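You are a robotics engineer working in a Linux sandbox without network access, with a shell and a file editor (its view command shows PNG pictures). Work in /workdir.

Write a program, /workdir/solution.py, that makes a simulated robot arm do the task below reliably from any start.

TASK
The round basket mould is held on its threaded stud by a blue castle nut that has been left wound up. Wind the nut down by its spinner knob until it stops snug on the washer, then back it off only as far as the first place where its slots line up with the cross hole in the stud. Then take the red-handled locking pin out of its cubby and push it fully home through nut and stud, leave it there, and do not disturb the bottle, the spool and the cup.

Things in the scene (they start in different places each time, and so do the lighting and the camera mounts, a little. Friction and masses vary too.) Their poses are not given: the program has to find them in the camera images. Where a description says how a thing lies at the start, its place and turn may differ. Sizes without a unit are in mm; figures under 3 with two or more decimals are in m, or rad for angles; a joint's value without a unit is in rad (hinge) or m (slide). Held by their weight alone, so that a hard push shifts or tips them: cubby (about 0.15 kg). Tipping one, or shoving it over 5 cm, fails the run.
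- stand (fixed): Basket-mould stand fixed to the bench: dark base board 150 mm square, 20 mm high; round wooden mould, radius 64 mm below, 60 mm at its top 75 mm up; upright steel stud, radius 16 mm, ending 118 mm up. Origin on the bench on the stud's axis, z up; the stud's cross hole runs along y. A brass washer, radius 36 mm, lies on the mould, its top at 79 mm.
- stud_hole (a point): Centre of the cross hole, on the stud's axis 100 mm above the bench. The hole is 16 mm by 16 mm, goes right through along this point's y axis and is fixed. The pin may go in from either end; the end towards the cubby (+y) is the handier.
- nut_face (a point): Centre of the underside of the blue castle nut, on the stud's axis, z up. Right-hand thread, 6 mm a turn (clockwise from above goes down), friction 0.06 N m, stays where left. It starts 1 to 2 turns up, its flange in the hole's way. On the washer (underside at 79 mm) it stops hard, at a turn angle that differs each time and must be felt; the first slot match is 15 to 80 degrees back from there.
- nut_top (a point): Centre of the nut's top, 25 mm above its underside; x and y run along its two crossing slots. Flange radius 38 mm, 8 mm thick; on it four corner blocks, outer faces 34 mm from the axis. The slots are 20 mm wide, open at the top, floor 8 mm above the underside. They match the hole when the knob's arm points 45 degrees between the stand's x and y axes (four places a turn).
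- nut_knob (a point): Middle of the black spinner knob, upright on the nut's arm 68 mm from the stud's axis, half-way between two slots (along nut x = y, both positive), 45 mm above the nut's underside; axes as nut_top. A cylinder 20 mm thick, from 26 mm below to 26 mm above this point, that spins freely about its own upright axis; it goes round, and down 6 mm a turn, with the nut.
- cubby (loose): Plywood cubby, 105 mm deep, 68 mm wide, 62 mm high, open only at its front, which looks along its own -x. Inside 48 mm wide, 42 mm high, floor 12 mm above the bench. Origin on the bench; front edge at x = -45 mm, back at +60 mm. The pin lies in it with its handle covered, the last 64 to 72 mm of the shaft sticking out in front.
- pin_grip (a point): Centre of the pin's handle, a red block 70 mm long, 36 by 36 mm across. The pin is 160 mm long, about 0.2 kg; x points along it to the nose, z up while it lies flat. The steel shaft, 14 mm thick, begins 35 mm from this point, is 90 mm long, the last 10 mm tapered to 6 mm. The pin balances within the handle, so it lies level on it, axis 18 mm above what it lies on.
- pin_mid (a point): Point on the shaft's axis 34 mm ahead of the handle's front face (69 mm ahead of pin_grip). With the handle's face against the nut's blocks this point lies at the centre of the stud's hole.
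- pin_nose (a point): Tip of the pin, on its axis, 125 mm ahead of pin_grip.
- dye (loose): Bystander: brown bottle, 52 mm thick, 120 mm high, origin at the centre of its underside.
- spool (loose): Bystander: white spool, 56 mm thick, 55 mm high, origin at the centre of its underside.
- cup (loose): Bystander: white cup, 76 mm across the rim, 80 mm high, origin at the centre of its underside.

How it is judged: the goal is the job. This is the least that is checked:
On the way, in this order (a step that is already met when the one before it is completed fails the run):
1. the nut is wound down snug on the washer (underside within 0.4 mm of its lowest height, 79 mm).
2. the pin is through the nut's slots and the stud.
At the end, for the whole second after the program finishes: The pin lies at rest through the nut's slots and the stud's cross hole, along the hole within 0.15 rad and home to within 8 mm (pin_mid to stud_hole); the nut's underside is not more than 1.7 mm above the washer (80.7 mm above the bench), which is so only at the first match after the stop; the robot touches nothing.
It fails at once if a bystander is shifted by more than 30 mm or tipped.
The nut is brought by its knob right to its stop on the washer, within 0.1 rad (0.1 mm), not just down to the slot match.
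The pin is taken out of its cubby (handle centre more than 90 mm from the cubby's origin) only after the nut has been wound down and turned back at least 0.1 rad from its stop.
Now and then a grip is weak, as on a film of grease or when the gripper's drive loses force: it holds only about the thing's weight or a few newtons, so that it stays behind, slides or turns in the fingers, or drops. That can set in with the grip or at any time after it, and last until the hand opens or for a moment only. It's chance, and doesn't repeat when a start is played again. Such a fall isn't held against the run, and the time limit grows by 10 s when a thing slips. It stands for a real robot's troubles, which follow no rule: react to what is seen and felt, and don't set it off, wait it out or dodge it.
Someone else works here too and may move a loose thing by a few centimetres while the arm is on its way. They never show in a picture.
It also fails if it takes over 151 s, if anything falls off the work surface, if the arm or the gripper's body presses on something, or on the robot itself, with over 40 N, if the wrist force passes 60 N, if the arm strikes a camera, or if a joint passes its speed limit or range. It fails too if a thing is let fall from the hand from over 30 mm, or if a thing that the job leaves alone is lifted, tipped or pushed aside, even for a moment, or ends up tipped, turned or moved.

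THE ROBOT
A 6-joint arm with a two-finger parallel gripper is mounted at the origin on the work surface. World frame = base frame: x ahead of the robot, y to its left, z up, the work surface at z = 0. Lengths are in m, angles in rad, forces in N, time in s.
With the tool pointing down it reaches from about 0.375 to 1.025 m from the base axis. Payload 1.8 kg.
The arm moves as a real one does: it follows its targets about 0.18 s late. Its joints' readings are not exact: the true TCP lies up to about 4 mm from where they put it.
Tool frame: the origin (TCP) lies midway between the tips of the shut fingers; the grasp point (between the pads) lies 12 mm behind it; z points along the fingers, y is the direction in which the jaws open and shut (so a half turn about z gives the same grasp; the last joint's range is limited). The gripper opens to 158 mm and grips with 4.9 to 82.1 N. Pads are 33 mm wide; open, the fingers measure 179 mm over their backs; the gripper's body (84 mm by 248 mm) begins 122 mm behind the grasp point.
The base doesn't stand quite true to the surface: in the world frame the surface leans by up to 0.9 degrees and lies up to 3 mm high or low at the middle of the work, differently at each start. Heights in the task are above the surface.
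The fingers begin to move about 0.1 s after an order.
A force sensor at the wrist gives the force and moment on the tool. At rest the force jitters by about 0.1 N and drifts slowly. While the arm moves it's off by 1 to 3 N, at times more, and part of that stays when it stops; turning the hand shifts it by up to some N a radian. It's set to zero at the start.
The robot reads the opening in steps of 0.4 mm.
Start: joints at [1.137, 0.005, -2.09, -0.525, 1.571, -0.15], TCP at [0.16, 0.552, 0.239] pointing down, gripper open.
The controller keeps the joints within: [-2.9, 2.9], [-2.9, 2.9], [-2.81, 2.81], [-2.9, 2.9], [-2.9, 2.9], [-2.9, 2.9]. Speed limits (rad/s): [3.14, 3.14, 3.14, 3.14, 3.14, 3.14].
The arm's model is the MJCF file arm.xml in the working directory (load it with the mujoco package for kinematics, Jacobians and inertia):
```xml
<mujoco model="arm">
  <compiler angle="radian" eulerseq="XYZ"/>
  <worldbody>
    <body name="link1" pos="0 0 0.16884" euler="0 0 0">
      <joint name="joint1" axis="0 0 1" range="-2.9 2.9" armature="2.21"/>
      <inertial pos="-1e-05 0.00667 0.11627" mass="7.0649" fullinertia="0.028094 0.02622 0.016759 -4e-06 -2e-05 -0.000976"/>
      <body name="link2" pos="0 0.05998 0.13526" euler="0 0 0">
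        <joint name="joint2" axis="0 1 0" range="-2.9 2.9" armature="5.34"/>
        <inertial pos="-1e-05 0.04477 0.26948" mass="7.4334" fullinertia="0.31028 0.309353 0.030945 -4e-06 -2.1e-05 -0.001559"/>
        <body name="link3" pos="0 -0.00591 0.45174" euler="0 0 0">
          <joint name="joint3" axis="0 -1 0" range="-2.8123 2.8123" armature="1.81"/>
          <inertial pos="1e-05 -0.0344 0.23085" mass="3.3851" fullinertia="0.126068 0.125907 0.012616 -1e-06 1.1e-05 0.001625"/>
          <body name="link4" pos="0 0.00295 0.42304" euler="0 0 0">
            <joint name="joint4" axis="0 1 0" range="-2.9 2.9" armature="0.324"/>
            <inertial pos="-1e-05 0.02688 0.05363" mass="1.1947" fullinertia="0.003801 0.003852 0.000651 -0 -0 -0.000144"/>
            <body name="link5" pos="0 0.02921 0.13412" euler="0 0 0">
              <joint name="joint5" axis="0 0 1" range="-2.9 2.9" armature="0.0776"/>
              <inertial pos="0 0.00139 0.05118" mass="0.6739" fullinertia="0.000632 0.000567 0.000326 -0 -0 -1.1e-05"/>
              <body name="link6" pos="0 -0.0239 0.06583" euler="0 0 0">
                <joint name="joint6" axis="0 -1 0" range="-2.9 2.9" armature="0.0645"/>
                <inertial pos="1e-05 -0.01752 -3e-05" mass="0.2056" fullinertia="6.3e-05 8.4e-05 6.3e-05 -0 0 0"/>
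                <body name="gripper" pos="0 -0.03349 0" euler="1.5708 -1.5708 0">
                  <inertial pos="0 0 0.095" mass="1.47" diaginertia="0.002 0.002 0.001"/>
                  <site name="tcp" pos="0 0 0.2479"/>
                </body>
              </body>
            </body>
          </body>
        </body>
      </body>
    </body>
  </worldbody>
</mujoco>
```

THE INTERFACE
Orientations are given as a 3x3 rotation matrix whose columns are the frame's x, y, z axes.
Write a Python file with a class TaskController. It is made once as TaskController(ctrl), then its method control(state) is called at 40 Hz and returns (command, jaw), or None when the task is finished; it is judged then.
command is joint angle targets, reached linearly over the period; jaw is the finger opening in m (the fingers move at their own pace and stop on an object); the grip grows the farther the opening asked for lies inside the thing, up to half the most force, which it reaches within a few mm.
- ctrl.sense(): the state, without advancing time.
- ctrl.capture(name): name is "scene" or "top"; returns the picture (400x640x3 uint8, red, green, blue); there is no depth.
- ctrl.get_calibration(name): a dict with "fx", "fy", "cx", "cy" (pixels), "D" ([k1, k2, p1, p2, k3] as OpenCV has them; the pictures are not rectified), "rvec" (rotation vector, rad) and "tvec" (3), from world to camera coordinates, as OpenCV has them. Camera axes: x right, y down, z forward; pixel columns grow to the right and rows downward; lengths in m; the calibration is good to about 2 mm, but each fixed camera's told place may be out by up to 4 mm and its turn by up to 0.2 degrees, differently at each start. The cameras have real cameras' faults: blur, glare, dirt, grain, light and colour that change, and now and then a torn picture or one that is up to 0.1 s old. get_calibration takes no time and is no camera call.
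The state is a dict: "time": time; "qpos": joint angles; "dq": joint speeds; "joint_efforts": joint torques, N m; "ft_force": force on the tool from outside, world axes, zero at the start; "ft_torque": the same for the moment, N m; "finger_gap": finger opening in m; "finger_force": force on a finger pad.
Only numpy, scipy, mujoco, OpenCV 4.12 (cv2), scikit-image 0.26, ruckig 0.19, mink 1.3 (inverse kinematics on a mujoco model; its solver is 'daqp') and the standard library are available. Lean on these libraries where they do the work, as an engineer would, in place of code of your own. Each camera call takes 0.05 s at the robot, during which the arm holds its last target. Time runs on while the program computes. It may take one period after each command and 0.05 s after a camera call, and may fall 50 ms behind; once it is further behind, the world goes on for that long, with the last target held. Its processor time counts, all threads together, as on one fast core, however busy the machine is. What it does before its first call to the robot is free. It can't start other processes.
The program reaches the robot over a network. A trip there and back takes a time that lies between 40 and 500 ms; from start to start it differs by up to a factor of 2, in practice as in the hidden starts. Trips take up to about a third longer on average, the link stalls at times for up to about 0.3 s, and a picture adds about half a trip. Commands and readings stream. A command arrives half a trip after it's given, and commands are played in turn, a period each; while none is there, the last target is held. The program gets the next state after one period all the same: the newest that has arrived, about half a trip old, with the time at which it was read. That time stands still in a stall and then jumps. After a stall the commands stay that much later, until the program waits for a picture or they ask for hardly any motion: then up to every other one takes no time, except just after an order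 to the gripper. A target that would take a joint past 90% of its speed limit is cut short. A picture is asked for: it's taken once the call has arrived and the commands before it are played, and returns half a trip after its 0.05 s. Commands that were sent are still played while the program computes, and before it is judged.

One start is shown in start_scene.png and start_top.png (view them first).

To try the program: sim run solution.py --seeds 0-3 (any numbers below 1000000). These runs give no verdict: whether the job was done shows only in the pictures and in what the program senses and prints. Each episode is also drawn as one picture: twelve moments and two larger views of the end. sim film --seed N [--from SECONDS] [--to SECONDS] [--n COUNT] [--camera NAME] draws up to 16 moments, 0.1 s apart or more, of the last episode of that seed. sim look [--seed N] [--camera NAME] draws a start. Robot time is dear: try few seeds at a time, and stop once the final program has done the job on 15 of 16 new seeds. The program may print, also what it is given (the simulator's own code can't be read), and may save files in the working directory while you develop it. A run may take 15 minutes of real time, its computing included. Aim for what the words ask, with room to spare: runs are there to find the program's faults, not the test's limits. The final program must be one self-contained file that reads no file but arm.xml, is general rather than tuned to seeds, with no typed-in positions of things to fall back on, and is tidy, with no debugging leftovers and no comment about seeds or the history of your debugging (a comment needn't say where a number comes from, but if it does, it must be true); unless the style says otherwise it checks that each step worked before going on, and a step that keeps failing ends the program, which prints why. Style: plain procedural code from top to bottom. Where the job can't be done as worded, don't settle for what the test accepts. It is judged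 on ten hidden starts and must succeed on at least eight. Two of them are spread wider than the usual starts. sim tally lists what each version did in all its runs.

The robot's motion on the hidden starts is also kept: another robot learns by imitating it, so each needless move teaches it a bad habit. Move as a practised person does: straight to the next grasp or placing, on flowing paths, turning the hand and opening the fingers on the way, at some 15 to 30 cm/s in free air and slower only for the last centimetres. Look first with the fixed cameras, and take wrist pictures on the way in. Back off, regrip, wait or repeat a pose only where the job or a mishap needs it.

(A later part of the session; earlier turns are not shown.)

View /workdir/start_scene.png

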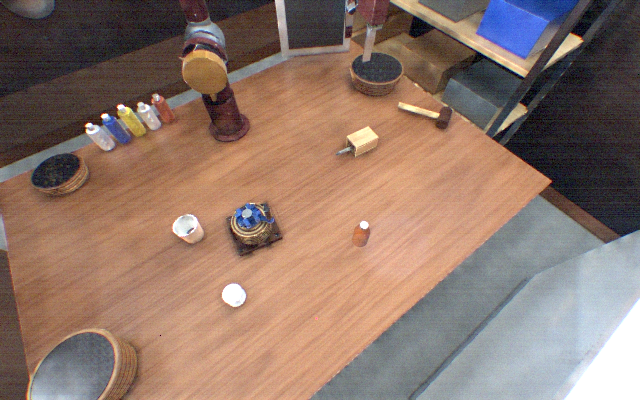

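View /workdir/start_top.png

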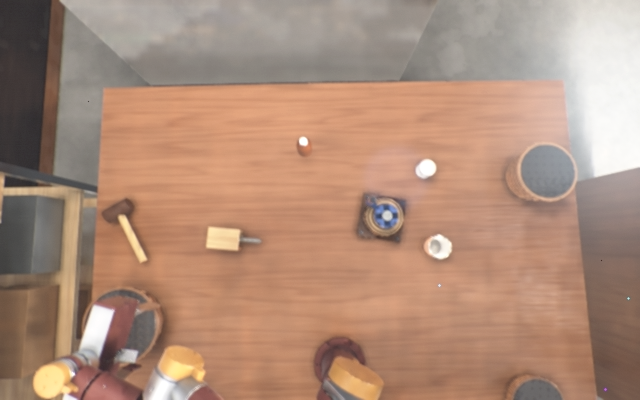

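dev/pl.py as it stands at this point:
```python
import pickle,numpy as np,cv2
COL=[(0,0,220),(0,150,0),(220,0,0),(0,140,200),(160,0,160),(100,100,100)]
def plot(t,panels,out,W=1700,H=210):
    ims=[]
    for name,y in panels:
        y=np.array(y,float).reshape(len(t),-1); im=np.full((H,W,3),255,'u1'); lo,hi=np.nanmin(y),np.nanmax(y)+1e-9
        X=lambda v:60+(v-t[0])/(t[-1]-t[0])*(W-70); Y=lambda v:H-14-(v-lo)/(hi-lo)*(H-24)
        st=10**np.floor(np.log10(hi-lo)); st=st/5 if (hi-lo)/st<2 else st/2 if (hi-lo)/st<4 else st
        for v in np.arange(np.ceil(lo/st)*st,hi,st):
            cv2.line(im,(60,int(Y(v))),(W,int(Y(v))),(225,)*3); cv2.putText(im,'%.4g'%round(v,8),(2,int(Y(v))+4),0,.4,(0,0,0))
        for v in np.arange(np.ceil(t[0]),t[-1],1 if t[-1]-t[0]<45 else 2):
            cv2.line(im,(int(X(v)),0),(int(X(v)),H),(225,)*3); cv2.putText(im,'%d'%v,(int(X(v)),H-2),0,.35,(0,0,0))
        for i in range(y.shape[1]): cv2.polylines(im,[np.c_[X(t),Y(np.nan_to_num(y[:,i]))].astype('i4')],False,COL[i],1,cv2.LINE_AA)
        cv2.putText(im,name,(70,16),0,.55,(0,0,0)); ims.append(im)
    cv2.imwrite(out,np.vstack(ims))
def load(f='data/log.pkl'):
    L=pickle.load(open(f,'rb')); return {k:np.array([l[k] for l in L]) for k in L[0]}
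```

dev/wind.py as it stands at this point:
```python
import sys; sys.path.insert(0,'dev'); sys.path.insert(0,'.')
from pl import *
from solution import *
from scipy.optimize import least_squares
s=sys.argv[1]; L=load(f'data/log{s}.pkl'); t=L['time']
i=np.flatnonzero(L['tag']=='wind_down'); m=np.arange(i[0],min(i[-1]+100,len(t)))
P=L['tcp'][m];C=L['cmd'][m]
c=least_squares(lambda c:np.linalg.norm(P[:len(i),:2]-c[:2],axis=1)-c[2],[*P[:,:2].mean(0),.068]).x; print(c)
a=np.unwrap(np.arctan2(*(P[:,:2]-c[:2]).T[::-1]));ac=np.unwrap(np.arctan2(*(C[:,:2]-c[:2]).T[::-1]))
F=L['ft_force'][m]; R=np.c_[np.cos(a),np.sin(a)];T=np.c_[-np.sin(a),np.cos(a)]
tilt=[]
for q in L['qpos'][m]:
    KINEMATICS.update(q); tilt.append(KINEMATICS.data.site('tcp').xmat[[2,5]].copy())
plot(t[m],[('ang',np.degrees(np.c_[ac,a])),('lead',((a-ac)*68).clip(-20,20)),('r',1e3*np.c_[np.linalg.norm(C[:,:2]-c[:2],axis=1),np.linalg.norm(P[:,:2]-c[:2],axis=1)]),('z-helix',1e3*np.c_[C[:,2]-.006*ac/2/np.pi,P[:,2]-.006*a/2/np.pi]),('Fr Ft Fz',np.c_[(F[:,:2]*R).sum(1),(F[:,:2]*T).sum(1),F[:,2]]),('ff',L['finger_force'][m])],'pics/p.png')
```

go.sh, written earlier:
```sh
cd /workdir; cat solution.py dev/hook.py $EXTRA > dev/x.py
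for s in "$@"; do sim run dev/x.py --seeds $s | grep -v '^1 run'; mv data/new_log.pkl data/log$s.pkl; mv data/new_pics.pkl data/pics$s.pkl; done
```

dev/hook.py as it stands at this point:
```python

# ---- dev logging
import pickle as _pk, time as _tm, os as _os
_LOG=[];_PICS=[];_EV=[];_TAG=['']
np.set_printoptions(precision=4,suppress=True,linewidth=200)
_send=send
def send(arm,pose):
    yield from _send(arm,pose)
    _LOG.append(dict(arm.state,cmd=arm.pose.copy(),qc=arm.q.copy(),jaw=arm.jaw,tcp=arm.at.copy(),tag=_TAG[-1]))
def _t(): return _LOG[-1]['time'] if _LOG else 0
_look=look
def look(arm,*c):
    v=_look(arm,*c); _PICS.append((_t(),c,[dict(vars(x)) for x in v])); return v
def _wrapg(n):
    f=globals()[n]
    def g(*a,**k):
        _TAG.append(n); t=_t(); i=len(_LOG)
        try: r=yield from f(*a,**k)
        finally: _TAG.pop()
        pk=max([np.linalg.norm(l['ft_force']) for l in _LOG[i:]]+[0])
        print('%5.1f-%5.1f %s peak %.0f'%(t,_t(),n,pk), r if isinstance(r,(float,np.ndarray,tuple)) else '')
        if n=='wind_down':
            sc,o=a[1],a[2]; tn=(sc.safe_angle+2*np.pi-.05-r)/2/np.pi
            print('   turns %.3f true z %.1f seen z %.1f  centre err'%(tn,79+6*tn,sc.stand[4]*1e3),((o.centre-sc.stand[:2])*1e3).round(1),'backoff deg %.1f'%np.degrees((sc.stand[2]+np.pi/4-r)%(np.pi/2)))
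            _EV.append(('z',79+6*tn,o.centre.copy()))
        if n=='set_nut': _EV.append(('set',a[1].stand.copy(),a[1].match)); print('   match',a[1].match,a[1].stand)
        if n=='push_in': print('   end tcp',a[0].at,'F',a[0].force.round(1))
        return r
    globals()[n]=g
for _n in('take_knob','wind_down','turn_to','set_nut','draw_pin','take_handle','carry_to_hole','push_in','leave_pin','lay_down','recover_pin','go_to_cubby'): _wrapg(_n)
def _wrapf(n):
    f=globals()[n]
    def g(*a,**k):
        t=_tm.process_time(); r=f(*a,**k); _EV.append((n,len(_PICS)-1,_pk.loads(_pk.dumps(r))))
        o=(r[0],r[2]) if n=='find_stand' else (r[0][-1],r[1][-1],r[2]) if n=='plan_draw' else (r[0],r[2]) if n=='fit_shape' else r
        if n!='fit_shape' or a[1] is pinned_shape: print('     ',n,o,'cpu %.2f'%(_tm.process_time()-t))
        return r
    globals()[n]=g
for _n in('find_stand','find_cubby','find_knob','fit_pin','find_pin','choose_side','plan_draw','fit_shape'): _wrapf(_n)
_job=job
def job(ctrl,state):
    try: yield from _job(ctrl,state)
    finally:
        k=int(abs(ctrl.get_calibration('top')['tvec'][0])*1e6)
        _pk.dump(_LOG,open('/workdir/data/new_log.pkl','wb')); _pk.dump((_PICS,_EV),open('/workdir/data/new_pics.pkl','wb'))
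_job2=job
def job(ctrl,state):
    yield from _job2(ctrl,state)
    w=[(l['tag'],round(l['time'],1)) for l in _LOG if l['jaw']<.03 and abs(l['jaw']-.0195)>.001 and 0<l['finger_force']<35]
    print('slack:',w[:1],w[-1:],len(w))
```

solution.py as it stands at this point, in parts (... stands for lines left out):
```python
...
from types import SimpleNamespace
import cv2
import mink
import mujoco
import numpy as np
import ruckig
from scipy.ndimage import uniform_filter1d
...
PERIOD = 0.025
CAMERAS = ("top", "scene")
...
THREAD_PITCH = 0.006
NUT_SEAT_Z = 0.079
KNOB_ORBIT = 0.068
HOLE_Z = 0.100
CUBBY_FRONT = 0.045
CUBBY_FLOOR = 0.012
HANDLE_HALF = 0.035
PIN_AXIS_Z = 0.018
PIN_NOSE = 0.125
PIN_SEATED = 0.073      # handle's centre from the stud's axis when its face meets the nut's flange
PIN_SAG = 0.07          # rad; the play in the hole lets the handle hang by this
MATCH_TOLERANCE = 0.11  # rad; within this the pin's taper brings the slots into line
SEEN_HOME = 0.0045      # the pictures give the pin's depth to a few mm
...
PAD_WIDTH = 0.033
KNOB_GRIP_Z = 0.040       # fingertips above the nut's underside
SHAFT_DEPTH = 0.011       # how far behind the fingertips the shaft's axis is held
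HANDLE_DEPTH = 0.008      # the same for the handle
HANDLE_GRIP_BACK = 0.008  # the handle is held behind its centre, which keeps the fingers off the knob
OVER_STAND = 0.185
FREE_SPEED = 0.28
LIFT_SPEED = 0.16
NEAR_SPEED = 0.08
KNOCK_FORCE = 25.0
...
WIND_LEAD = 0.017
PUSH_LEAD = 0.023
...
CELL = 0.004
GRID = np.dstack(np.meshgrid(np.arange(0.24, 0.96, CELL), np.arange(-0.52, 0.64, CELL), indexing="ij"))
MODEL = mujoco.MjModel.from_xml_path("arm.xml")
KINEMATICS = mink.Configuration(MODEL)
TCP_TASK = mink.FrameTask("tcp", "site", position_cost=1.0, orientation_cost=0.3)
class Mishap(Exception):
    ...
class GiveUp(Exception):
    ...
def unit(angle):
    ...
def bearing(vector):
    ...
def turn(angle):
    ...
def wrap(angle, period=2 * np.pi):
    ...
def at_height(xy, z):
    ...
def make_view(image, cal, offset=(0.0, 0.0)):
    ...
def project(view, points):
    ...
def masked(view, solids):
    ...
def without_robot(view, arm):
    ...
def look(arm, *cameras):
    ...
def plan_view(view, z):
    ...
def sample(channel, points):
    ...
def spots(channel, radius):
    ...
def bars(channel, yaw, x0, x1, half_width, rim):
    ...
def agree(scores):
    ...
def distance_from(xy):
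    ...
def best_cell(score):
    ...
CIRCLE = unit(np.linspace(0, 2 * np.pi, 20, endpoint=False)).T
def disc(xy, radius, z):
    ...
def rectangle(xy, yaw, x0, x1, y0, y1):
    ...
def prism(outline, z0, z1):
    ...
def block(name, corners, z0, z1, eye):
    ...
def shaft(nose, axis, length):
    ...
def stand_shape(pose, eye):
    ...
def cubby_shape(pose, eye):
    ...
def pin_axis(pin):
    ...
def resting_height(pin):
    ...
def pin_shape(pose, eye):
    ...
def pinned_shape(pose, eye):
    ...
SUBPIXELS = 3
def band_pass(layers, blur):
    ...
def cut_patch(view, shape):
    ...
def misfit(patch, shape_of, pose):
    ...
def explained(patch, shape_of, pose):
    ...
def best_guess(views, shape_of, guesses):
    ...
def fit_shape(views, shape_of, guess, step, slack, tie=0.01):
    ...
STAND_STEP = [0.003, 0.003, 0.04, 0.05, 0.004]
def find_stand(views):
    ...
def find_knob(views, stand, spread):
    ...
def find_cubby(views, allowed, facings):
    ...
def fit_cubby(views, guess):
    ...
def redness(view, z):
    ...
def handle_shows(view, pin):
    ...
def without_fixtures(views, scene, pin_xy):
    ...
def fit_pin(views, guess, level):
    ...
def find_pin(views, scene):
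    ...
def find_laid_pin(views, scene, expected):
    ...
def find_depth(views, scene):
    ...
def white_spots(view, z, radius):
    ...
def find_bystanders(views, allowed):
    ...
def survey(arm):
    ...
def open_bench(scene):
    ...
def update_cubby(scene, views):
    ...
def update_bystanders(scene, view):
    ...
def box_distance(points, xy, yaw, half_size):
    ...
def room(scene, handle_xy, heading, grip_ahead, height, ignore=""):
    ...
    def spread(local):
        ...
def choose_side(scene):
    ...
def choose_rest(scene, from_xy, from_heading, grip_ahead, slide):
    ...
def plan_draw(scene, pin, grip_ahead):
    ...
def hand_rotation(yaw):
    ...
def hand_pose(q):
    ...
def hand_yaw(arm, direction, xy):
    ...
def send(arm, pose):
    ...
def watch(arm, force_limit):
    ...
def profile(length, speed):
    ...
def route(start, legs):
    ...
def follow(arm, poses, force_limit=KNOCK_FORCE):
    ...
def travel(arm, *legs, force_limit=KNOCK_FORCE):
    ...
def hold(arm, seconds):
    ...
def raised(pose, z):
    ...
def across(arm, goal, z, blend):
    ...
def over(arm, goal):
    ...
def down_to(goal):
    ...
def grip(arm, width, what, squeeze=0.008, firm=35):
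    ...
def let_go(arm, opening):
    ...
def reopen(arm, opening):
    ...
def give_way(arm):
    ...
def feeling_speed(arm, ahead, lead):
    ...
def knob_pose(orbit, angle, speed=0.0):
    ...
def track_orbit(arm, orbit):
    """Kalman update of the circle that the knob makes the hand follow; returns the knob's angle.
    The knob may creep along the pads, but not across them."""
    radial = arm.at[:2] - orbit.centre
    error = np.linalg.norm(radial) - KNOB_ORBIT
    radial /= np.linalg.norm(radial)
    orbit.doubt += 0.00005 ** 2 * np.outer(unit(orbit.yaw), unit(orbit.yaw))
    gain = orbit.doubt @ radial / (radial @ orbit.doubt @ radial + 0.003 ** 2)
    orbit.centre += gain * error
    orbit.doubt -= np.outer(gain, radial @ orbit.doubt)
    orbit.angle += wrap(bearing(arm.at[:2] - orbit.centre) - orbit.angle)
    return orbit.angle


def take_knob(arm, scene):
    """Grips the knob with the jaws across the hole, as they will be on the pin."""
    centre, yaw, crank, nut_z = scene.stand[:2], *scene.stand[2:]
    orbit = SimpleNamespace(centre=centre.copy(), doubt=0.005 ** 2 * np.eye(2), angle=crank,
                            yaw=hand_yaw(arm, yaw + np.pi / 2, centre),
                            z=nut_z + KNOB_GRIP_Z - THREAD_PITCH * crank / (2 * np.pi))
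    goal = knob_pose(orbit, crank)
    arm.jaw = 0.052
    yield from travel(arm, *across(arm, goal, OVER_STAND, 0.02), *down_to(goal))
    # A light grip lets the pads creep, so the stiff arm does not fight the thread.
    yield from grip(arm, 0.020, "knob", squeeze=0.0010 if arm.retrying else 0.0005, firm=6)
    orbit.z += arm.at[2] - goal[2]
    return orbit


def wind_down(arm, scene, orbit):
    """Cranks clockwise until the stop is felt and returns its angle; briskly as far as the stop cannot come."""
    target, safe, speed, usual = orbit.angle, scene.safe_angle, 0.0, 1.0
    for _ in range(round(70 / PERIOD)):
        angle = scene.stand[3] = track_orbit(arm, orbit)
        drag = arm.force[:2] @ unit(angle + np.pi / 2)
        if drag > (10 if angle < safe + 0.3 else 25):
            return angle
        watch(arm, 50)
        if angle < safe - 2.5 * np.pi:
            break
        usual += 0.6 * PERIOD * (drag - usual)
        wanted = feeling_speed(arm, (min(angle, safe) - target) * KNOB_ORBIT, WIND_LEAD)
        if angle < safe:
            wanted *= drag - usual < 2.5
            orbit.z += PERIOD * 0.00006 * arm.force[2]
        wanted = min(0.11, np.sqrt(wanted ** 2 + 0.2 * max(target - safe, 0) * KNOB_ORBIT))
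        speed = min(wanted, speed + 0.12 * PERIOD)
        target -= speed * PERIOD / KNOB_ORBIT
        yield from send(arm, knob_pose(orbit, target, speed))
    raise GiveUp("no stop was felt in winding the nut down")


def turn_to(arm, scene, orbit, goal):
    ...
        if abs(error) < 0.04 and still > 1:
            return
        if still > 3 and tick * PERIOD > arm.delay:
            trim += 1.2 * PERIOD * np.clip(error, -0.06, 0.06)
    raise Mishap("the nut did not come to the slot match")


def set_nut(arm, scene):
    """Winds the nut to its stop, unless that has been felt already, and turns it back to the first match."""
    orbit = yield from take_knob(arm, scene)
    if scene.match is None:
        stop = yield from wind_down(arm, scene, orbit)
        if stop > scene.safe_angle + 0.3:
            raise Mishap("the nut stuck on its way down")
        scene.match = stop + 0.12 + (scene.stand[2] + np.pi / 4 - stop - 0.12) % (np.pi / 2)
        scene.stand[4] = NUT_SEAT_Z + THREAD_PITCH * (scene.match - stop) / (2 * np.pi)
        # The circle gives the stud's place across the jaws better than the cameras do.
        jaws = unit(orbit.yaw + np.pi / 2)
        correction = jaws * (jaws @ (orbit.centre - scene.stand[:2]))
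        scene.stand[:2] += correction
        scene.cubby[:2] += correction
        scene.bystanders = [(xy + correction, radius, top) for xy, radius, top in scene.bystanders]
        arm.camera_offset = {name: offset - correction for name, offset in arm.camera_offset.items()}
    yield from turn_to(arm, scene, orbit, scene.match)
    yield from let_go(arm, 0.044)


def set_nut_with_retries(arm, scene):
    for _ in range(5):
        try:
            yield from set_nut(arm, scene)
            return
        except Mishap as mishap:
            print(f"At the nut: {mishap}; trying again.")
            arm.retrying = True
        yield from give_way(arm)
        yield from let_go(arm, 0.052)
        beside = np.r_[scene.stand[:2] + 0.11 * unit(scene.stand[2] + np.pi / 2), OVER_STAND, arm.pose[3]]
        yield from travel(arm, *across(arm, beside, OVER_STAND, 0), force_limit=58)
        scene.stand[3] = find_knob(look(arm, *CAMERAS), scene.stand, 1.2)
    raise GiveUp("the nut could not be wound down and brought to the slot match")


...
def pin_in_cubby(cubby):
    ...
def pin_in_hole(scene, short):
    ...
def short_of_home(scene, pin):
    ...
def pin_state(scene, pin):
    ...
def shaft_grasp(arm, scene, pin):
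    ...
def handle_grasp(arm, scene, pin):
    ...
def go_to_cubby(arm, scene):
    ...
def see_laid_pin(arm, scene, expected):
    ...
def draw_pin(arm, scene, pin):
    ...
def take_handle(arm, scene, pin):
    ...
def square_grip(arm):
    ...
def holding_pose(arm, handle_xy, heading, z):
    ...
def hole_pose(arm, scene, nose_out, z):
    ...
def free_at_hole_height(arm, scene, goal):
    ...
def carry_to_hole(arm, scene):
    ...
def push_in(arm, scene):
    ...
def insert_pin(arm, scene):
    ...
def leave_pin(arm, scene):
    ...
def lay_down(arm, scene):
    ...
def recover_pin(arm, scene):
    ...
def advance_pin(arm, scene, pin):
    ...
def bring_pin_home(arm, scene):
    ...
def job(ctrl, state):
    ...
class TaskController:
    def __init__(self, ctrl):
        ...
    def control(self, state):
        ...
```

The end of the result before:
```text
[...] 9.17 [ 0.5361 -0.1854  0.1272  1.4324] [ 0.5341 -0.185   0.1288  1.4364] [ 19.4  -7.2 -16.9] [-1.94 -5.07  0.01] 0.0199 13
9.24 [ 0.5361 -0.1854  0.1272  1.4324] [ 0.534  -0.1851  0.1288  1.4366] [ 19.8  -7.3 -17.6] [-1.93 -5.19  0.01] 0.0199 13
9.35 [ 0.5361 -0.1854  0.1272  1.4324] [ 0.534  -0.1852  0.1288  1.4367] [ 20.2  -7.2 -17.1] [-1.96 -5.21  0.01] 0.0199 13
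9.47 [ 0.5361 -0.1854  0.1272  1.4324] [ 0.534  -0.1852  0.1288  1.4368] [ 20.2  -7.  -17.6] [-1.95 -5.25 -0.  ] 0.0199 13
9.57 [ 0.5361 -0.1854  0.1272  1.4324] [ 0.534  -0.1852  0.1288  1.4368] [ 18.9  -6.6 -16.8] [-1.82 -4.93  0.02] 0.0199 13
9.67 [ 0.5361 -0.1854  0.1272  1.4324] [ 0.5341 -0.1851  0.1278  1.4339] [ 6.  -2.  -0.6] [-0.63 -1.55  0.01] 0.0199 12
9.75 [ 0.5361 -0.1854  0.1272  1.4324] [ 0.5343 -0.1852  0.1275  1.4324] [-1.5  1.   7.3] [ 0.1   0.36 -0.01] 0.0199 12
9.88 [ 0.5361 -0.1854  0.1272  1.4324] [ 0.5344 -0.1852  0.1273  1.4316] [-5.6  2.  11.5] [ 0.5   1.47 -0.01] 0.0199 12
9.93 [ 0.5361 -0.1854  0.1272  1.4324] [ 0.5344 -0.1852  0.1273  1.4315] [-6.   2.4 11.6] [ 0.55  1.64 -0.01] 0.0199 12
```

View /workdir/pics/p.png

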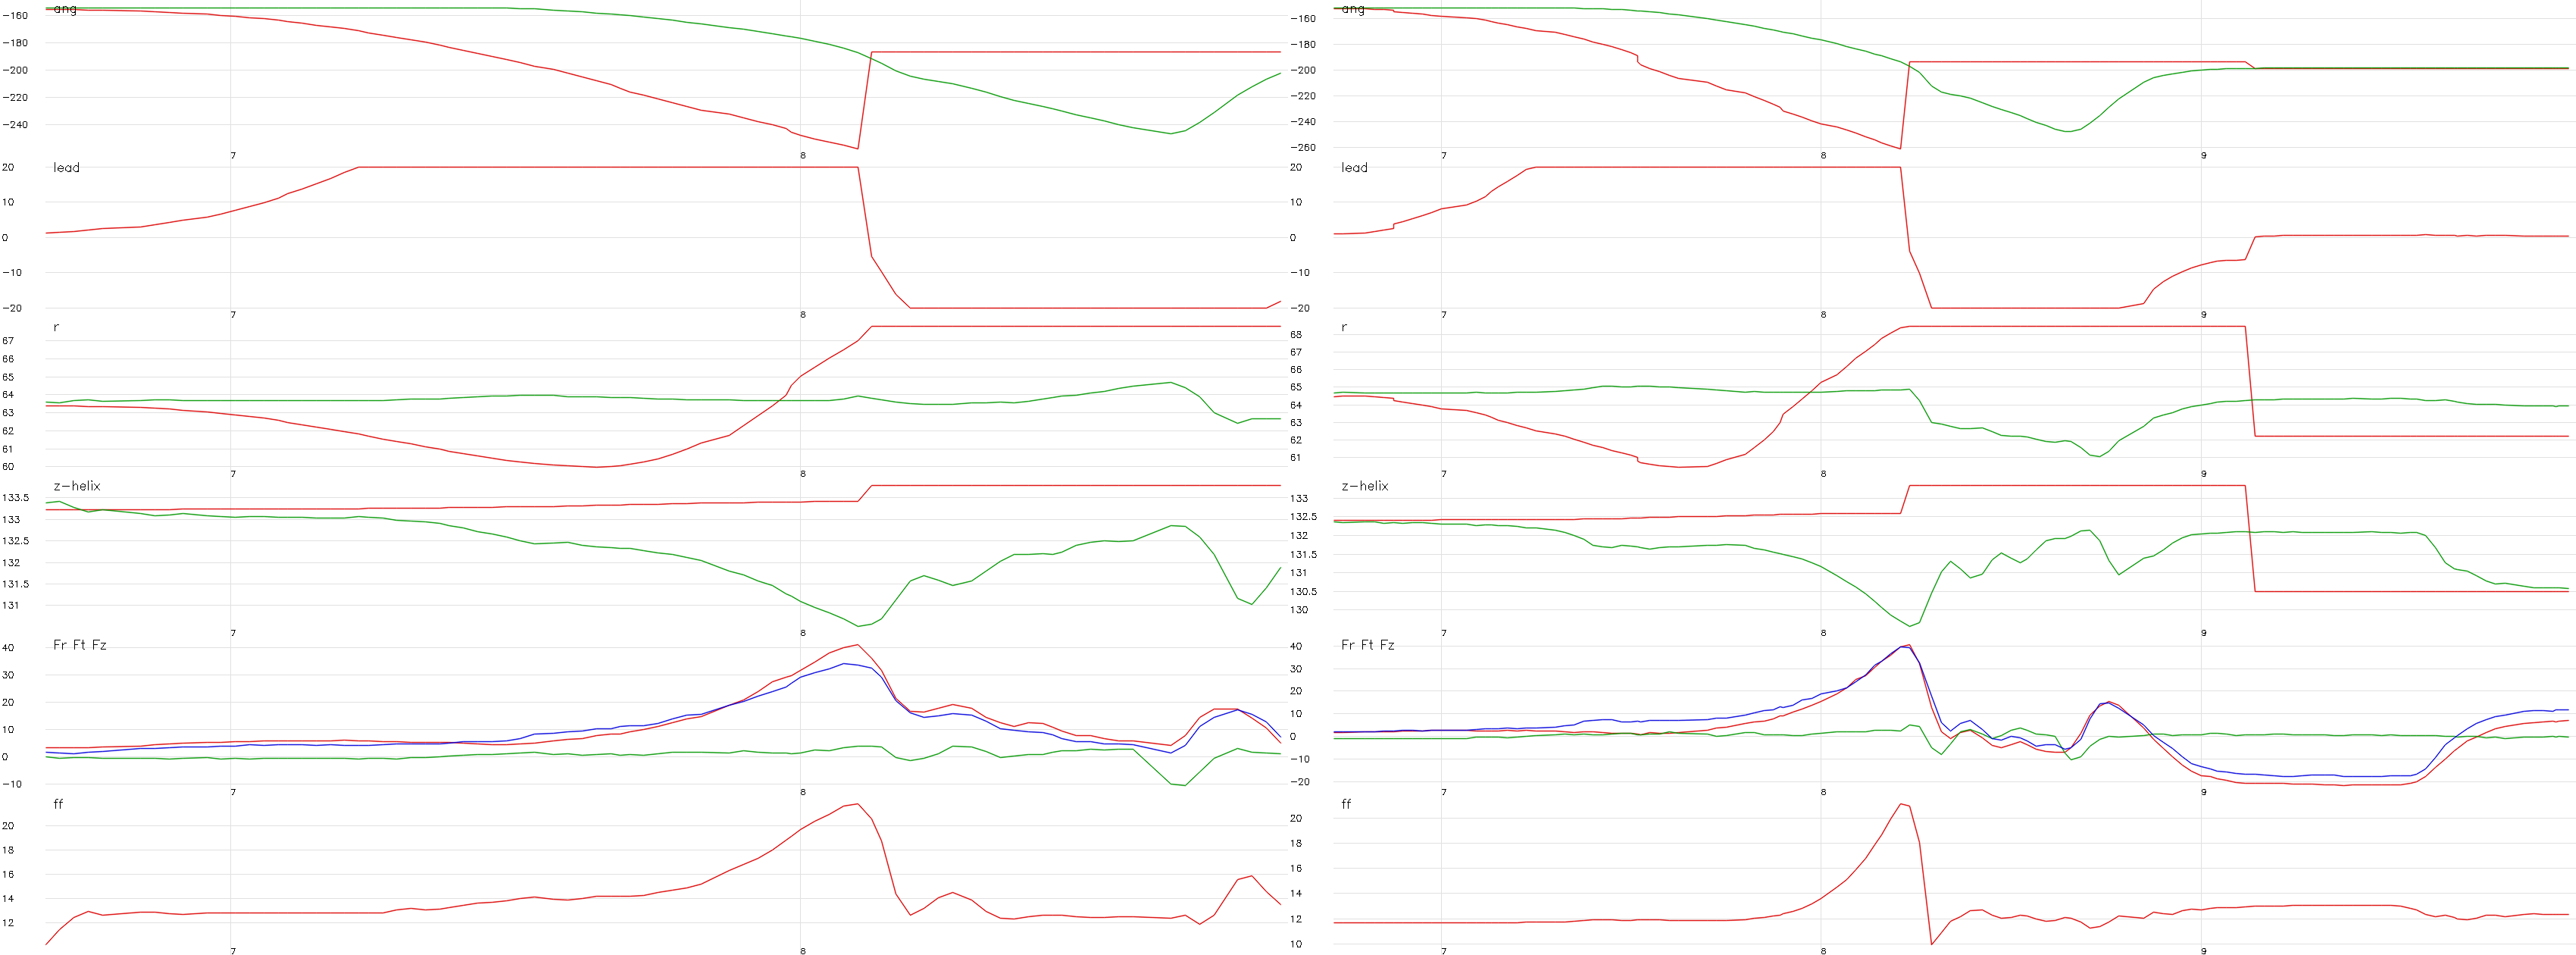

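```bash
cd /workdir && cat > dev/w2.py <<'E'
import sys; sys.path.insert(0,'dev'); sys.path.insert(0,'.')
from pl import *
from solution import *
from scipy.optimize import least_squares
np.set_printoptions(precision=1,suppress=True,linewidth=220)
for s in sys.argv[1:]:
    L=load(f'data/log{s}.pkl'); t=L['time']; E=pickle.load(open(f'data/pics{s}.pkl','rb'))[1]
    st=[e for e in E if e[0]=='find_stand'][0][2][0]
    i=np.flatnonzero(L['tag']=='wind_down'); 
    if np.any(np.diff(i)>1): i=i[:np.argmax(np.diff(i)>1)]
    P=L['tcp'][i]; F=np.linalg.norm(L['ft_force'][i],axis=1)
    a=np.unwrap(np.arctan2(*(P[:,:2]-st[:2]).T[::-1])); arc=np.degrees(a[0]-a)
    m=arc<200
    c=least_squares(lambda c:np.linalg.norm(P[m,:2]-c[:2],axis=1)-.068,st[:2]).x
    print(s,'R %.2f start %4.0f'%(np.linalg.norm(st[:2]),np.degrees(wrap(a[0]-bearing(st),np.pi))),'err',(c-st[:2])*1e3,'F/30deg',np.array([F[(arc>=k)&(arc<k+30)].max(initial=0) for k in range(0,450,30)]).round().astype(int),'max %.0f'%F.max(),'t360 %.1f'%(t[i][np.argmax(arc>340)]-t[i][0]))
E
python dev/w2.py 0 1 2 3 4 5 6 7 8 9 11 101 102
```

```text
0 R 0.66 start  -83 err [0.1 0. ] F/30deg [ 6  5  6  6  9  8  5  7  7 13  5  3  3  3  3] max 17 t360 4.3
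1 R 0.45 start  -58 err [-0.1 -0.6] F/30deg [15 12 10  7  9  8  8  5  3 25 28  5  8 10 12] max 28 t360 3.9
2 R 0.53 start    6 err [ 0.2 -0.1] F/30deg [ 8  8  4 10 18 22 19  9  7  6  3  3  8  7  9] max 22 t360 4.9
3 R 0.59 start  -40 err [-1.7 -2.2] F/30deg [11  8 10 10 10 14 11  8  5  2 11 13  4  5  5] max 17 t360 4.9
4 R 0.69 start  -21 err [3.2 2.4] F/30deg [15 13 12  9  9 11 11 11 11 10 17 23 11  8 14] max 23 t360 5.0
5 R 0.49 start  -38 err [-2.7 -2.5] F/30deg [ 8  5  4  5 16 10  8  8 10 12 11 10  7  5 15] max 16 t360 4.9
6 R 0.51 start  -57 err [-0.1 -0.2] F/30deg [11  9  5  3  6  5  2  4  9 10 14  6  3  7  8] max 14 t360 4.8
7 R 0.48 start  -14 err [0.2 0.7] F/30deg [16 15 12  8  9 12 14  8  4  7  8 17 17  7  7] max 17 t360 5.1
8 R 0.49 start   11 err [-2.  -1.8] F/30deg [11 13  7  7  6 18 25  9  9 10  8  8  9  9  6] max 25 t360 5.2
9 R 0.50 start   18 err [-1.2 -1.8] F/30deg [ 7 12  8  5  5 13 23  8  9  7  6  6  6  7 12] max 23 t360 4.9
11 R 0.52 start  -21 err [0.1 0.5] F/30deg [23 20 14  9 10 16 15 11 10  9  5 40 35  5  6] max 40 t360 4.0
101 R 0.70 start   25 err [-3.6  6.9] F/30deg [53  0  0  0  0  0  0  0  0  0  0  0  0  0  0] max 53 t360 0.0
102 R 0.64 start   40 err [-3.8  7.3] F/30deg [35 56  0  0  0  0  0  0  0  0  0  0  0  0  0] max 56 t360 0.0
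```

```bash
cd /workdir && cat > dev/ksim.py <<'E'
import numpy as np
R=.068;dt=.025
def u(a): return np.array([np.cos(a),np.sin(a)])
def run(th0,dx,dy0,delay,vfun,noise,P0):
    c=np.array([dx,0.]); # hand-frame centre: knob rolls so that the start point is on the circle
    p0=R*u(th0); s=R*R-(p0[0]-dx)**2
    dy=p0[1]-np.sign(p0[1]+1e-9)*np.sqrt(max(s,0)); c[1]=np.clip(dy,-.011,.011) if abs(np.sin(th0))>.1 else dy0
    if abs(np.sin(th0))>.9: c[1]=dy0*.3+c[1]
    C=np.diag([.075e-3,.6e-3]); est=np.zeros(2); P=np.diag(P0)**2; tg=th0; v=0; q=[p0]*int(delay/dt); F=[];t=0;ang=th0
    while tg>th0-5:
        cmd=q.pop(0); r=(cmd-c)/np.linalg.norm(cmd-c); e=R-np.linalg.norm(cmd-c); f=e/(r@C@r)*r; at=cmd+.75*C@f; F.append(np.linalg.norm(f))
        rad=at-est; err=np.linalg.norm(rad)-R; rad/=np.linalg.norm(rad); P=P+np.diag([0,.00005**2])
        g=P@rad/(rad@P@rad+noise**2); est=est+g*err; P=P-np.outer(g,rad@P)
        v=min(vfun(th0-tg,tg),v+.12*dt); tg-=v*dt/R; q.append(est+R*u(tg)); t+=dt
    return max(F[0:]),t
def ev(name,vfun,noise,P0):
    out=np.array([[max(run(np.radians(a),dx,.003,d,vfun,noise,P0)[0] for dx in(-.0045,.0045)) for a in (0,10,20,30,45,60,75,90,120,160)] for d in(.65,1.)])
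    print(name,noise,P0,out.round().astype(int).tolist(),'t %.1f'%run(.5,0,0,.7,vfun,noise,P0)[1])
fast=lambda arc,a:.11
ev('now',fast,.003,[.005,.005])
ev('now',fast,.001,[.004,.008])
for v0,a0,a1 in((.03,.5,1.4),(.025,.4,1.4),(.02,.3,1.3),(.02,.15,1.5),(.03,.8,1.6)):
  for n in(.003,.001): ev(f'{v0,a0,a1}',lambda arc,a:np.interp(arc,[a0,a1],[v0,.11]),n,[.004,.008])
E
python dev/ksim.py
```

```text
now 0.003 [0.005, 0.005] [[60, 70, 76, 67, 59, 50, 41, 30, 19, 20], [60, 70, 76, 68, 63, 61, 62, 56, 30, 29]] t 3.5
now 0.001 [0.004, 0.008] [[60, 71, 75, 63, 50, 34, 28, 22, 15, 22], [60, 73, 76, 68, 63, 61, 60, 48, 22, 26]] t 3.5
(0.03, 0.5, 1.4) 0.003 [0.004, 0.008] [[60, 61, 54, 44, 24, 19, 20, 19, 12, 20], [60, 71, 70, 59, 36, 28, 28, 27, 20, 21]] t 4.5
(0.03, 0.5, 1.4) 0.001 [0.004, 0.008] [[60, 54, 45, 37, 15, 12, 13, 12, 7, 20], [60, 69, 65, 57, 28, 19, 21, 21, 14, 22]] t 4.5
(0.025, 0.4, 1.4) 0.003 [0.004, 0.008] [[60, 55, 47, 37, 23, 19, 20, 19, 12, 19], [60, 68, 63, 53, 34, 28, 28, 27, 20, 21]] t 4.6
(0.025, 0.4, 1.4) 0.001 [0.004, 0.008] [[60, 48, 41, 30, 14, 11, 13, 11, 7, 19], [60, 64, 54, 50, 20, 19, 21, 21, 13, 21]] t 4.6
(0.02, 0.3, 1.3) 0.003 [0.004, 0.008] [[60, 49, 43, 32, 23, 19, 21, 20, 12, 18], [60, 62, 58, 45, 34, 30, 30, 29, 20, 20]] t 4.7
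(0.02, 0.3, 1.3) 0.001 [0.004, 0.008] [[60, 46, 35, 23, 14, 11, 13, 12, 7, 17], [60, 55, 47, 39, 20, 19, 22, 21, 13, 20]] t 4.7
(0.02, 0.15, 1.5) 0.003 [0.004, 0.008] [[60, 54, 51, 39, 28, 22, 22, 20, 13, 18], [60, 68, 67, 54, 42, 34, 32, 29, 21, 21]] t 4.5
(0.02, 0.15, 1.5) 0.001 [0.004, 0.008] [[60, 46, 36, 24, 16, 13, 14, 12, 7, 18], [60, 62, 55, 47, 23, 21, 23, 22, 14, 21]] t 4.5
(0.03, 0.8, 1.6) 0.003 [0.004, 0.008] [[60, 61, 54, 44, 21, 14, 14, 13, 9, 20], [60, 71, 70, 59, 35, 21, 21, 20, 15, 21]] t 5.0
(0.03, 0.8, 1.6) 0.001 [0.004, 0.008] [[60, 54, 45, 37, 13, 8, 9, 8, 5, 20], [60, 69, 65, 57, 28, 16, 16, 14, 10, 22]] t 5.0
```

```bash
cd /workdir && sed -i 's/v=min(vfun(th0-tg,tg)/v=min(vfun(th0-tg,np.sqrt(P[0,0]))/; s/\.075e-3/.1e-3/; s/at=cmd+.75/at=cmd+.85/; s/\.00005\*\*2/.00003**2/' dev/ksim.py && sed -i '/^ev(.now/,$d' dev/ksim.py && cat >> dev/ksim.py <<'E'
ev('now',fast,.003,[.005,.005])
for v0,s0,s1 in((.02,.0008,.002),(.015,.0008,.002),(.015,.0006,.0012),(.02,.0005,.001),(.015,.001,.0015)):
  for n in(.0015,.001): ev(f'{v0,s0,s1}',lambda arc,s:np.interp(s,[s0,s1],[.11,v0]),n,[.004,.010])
E
sed -i "s/%run(.5,0,0,.7,vfun,noise,P0)\[1\]/%np.mean([run(a,0,0,.7,vfun,noise,P0)[1] for a in np.arange(0,3.1,.4)])/" dev/ksim.py; python dev/ksim.py
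```

```text
now 0.003 [0.005, 0.005] [[45, 53, 58, 51, 44, 36, 29, 19, 11, 19], [45, 54, 59, 52, 48, 46, 46, 41, 22, 19]] t 3.5
(0.02, 0.0008, 0.002) 0.0015 [0.004, 0.01] [[45, 50, 27, 19, 11, 9, 10, 8, 5, 16], [45, 57, 37, 30, 13, 11, 12, 11, 8, 19]] t 4.4
(0.02, 0.0008, 0.002) 0.001 [0.004, 0.01] [[45, 49, 26, 18, 11, 9, 10, 8, 4, 16], [45, 57, 37, 30, 12, 11, 12, 11, 8, 19]] t 4.3
(0.015, 0.0008, 0.002) 0.0015 [0.004, 0.01] [[45, 48, 22, 15, 12, 10, 9, 7, 4, 14], [45, 57, 31, 22, 13, 11, 12, 11, 8, 17]] t 4.7
(0.015, 0.0008, 0.002) 0.001 [0.004, 0.01] [[45, 47, 21, 15, 12, 10, 10, 8, 4, 14], [45, 57, 31, 21, 13, 11, 12, 12, 8, 17]] t 4.5
(0.015, 0.0006, 0.0012) 0.0015 [0.004, 0.01] [[45, 35, 22, 14, 9, 7, 6, 5, 3, 14], [45, 35, 31, 22, 11, 9, 9, 7, 5, 17]] t 5.1
(0.015, 0.0006, 0.0012) 0.001 [0.004, 0.01] [[45, 35, 21, 14, 10, 7, 7, 5, 3, 14], [45, 35, 31, 21, 11, 9, 10, 8, 6, 17]] t 4.8
(0.02, 0.0005, 0.001) 0.0015 [0.004, 0.01] [[45, 35, 27, 19, 8, 6, 6, 5, 3, 16], [45, 42, 37, 30, 13, 8, 8, 7, 5, 19]] t 4.9
(0.02, 0.0005, 0.001) 0.001 [0.004, 0.01] [[45, 35, 26, 18, 9, 7, 6, 5, 3, 16], [45, 41, 37, 30, 12, 9, 9, 7, 5, 19]] t 4.7
(0.015, 0.001, 0.0015) 0.0015 [0.004, 0.01] [[45, 35, 22, 14, 11, 8, 9, 8, 5, 14], [45, 35, 31, 22, 12, 10, 11, 10, 8, 17]] t 4.8
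(0.015, 0.001, 0.0015) 0.001 [0.004, 0.01] [[45, 35, 21, 15, 11, 9, 9, 8, 4, 14], [45, 35, 31, 21, 12, 10, 11, 10, 8, 17]] t 4.6
```

```bash
cd /workdir && python - <<'E'
exec(open('dev/ed.py').read())
rep("orbit.doubt += 0.00005 ** 2 *","orbit.doubt += 0.00003 ** 2 *")
rep("@ radial + 0.003 ** 2)","@ radial + 0.0015 ** 2)")
between('''    orbit = SimpleNamespace(centre=centre.copy()''','''    goal = knob_pose(orbit, crank)''','''    hand = hand_yaw(arm, yaw + np.pi / 2, centre)
    # Closing jaws roll an off-centre knob along the pads, so the doubt is larger that way.
    orbit = SimpleNamespace(centre=centre.copy(), doubt=turn(hand) @ np.diag([0.010, 0.004]) ** 2 @ turn(hand).T,
                            angle=crank, yaw=hand, z=nut_z + KNOB_GRIP_Z - THREAD_PITCH * crank / (2 * np.pi))
''')
rep('''    """Cranks clockwise until the stop is felt and returns its angle; briskly as far as the stop cannot come."""
    target, safe, speed, usual = orbit.angle, scene.safe_angle, 0.0, 1.0
''','''    """Cranks clockwise until the stop is felt and returns its angle. It goes briskly once the circle's
    place across the jaws is known, and as far as the stop cannot come."""
    target, safe, speed, usual = orbit.angle, scene.safe_angle, 0.0, 1.0
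    jaws = unit(orbit.yaw + np.pi / 2)
''')
rep('''        wanted = min(0.11, np.sqrt(wanted ** 2 + 0.2 * max(target - safe, 0) * KNOB_ORBIT))
        speed = min(wanted, speed + 0.12 * PERIOD)
''','''        wanted = np.sqrt(wanted ** 2 + 0.2 * max(target - safe, 0) * KNOB_ORBIT)
        brisk = np.interp(np.sqrt(jaws @ orbit.doubt @ jaws), [0.0010, 0.0015], [0.11, 0.016])
        speed = min(wanted, brisk, speed + 0.12 * PERIOD)
''')
between('''def set_nut(arm, scene):''','''    yield from turn_to(arm, scene, orbit, scene.match)''','''def adopt_centre(arm, scene, orbit):
    """The circle gives the stud's place across the jaws better than the cameras do; shifts all that they saw."""
    jaws = unit(orbit.yaw + np.pi / 2)
    correction = jaws * (jaws @ (orbit.centre - scene.stand[:2]))
    scene.stand[:2] += correction
    scene.cubby[:2] += correction
    scene.bystanders = [(xy + correction, radius, top) for xy, radius, top in scene.bystanders]
    arm.camera_offset = {name: offset - correction for name, offset in arm.camera_offset.items()}


def set_nut(arm, scene):
    """Winds the nut to its stop, unless that has been felt already, and turns it back to the first match."""
    orbit = yield from take_knob(arm, scene)
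    if scene.match is None:
        try:
            stop = yield from wind_down(arm, scene, orbit)
        finally:
            adopt_centre(arm, scene, orbit)
        if stop > scene.safe_angle + 0.3:
            raise Mishap("the nut stuck on its way down")
        scene.match = stop + 0.12 + (scene.stand[2] + np.pi / 4 - stop - 0.12) % (np.pi / 2)
        scene.stand[4] = NUT_SEAT_Z + THREAD_PITCH * (scene.match - stop) / (2 * np.pi)
''')
rep('''            arm.retrying = True
        yield from give_way(arm)
        yield from let_go(arm, 0.052)
''','''            arm.retrying = True
        if arm.held:
            yield from reopen(arm, 0.052)
        yield from give_way(arm)
        yield from let_go(arm, 0.052)
''')
done()
E
sed -i 's/((o.centre-sc.stand\[:2\])\*1e3)/((o.centre-sc.stand[:2])*1e3)/' dev/hook.py
EXTRA=dev/stop.py bash dev/go.sh 101 102; python dev/w2.py 101 102; python dev/wind.py 101
```

View /workdir/pics/p.png

```text
seed 101: ran (40.08 s, 0.43 s of it while the program computed)
  peaks (forces smoothed over 0.04 s; joint_speed as a share of its limit): {'wrist_N': 36.17, 'joint_speed': 0.24}
  printed:
          find_stand (array([ 0.6909, -0.0822,  0.0723,  3.4444,  0.0902]), array([0.7489, 0.6403], dtype=float32)) cpu 0.29
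          find_cubby (array([ 0.4705,  0.3463,  4.6824,  0.1145, -0.0029, -0.0051]), np.float32(0.75956637)) cpu 0.38
      0.0-  6.7 take_knob peak 12 
      6.7- 35.3 wind_down peak 29 -8.013051156841009
       turns 1.824 true z 89.9 seen z 90.2  centre err [-3.4  9.7] backoff deg 58.3
     35.3- 38.2 turn_to peak 36 
      0.0- 38.4 set_nut peak 36 
       match -6.996255479587519 [ 0.6882 -0.0824  0.0723 -7.035   0.08  ]
    Stopped: dev stop.
    slack: [] [] 0
seed 101 drawn, picture: /workdir/pics/film_41_101.png
seed 102: ran (36.79 s, 0.42 s of it while the program computed)
  peaks (forces smoothed over 0.04 s; joint_speed as a share of its limit): {'wrist_N': 27.42, 'joint_speed': 0.25}
  printed:
          find_stand (array([ 0.6022, -0.2118, -0.1384,  3.4937,  0.0894]), array([0.656, 0.434], dtype=float32)) cpu 0.33
          find_cubby (array([ 0.4637,  0.3918,  4.8717,  0.1133, -0.002 ,  0.0078]), np.float32(0.8444999)) cpu 0.43
      0.0-  6.4 take_knob peak 6 
      6.4- 33.4 wind_down peak 24 -8.030699053692212
       turns 1.834 true z 90.0 seen z 89.4  centre err [-3.3  9.2] backoff deg 47.2
     33.4- 35.0 turn_to peak 28 
      0.0- 35.1 set_nut peak 28 
       match -7.207029097750106 [ 0.5977 -0.2112 -0.1384 -7.1886  0.0798]
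    Stopped: dev stop.
    slack: [] [] 0
seed 102 drawn, picture: /workdir/pics/film_42_102.png
101 R 0.70 start   25 err [-3.7  8.2] F/30deg [21 18  6  6 13 14 11  9 11 12 14 14 20 29 13] max 29 t360 6.5
102 R 0.64 start   40 err [-3.9  8.2] F/30deg [12 15  5  7 10 12 12  9 10 10 12 12 15 23 24] max 24 t360 6.5
[ 0.68749416 -0.07310623  0.06830691]
```

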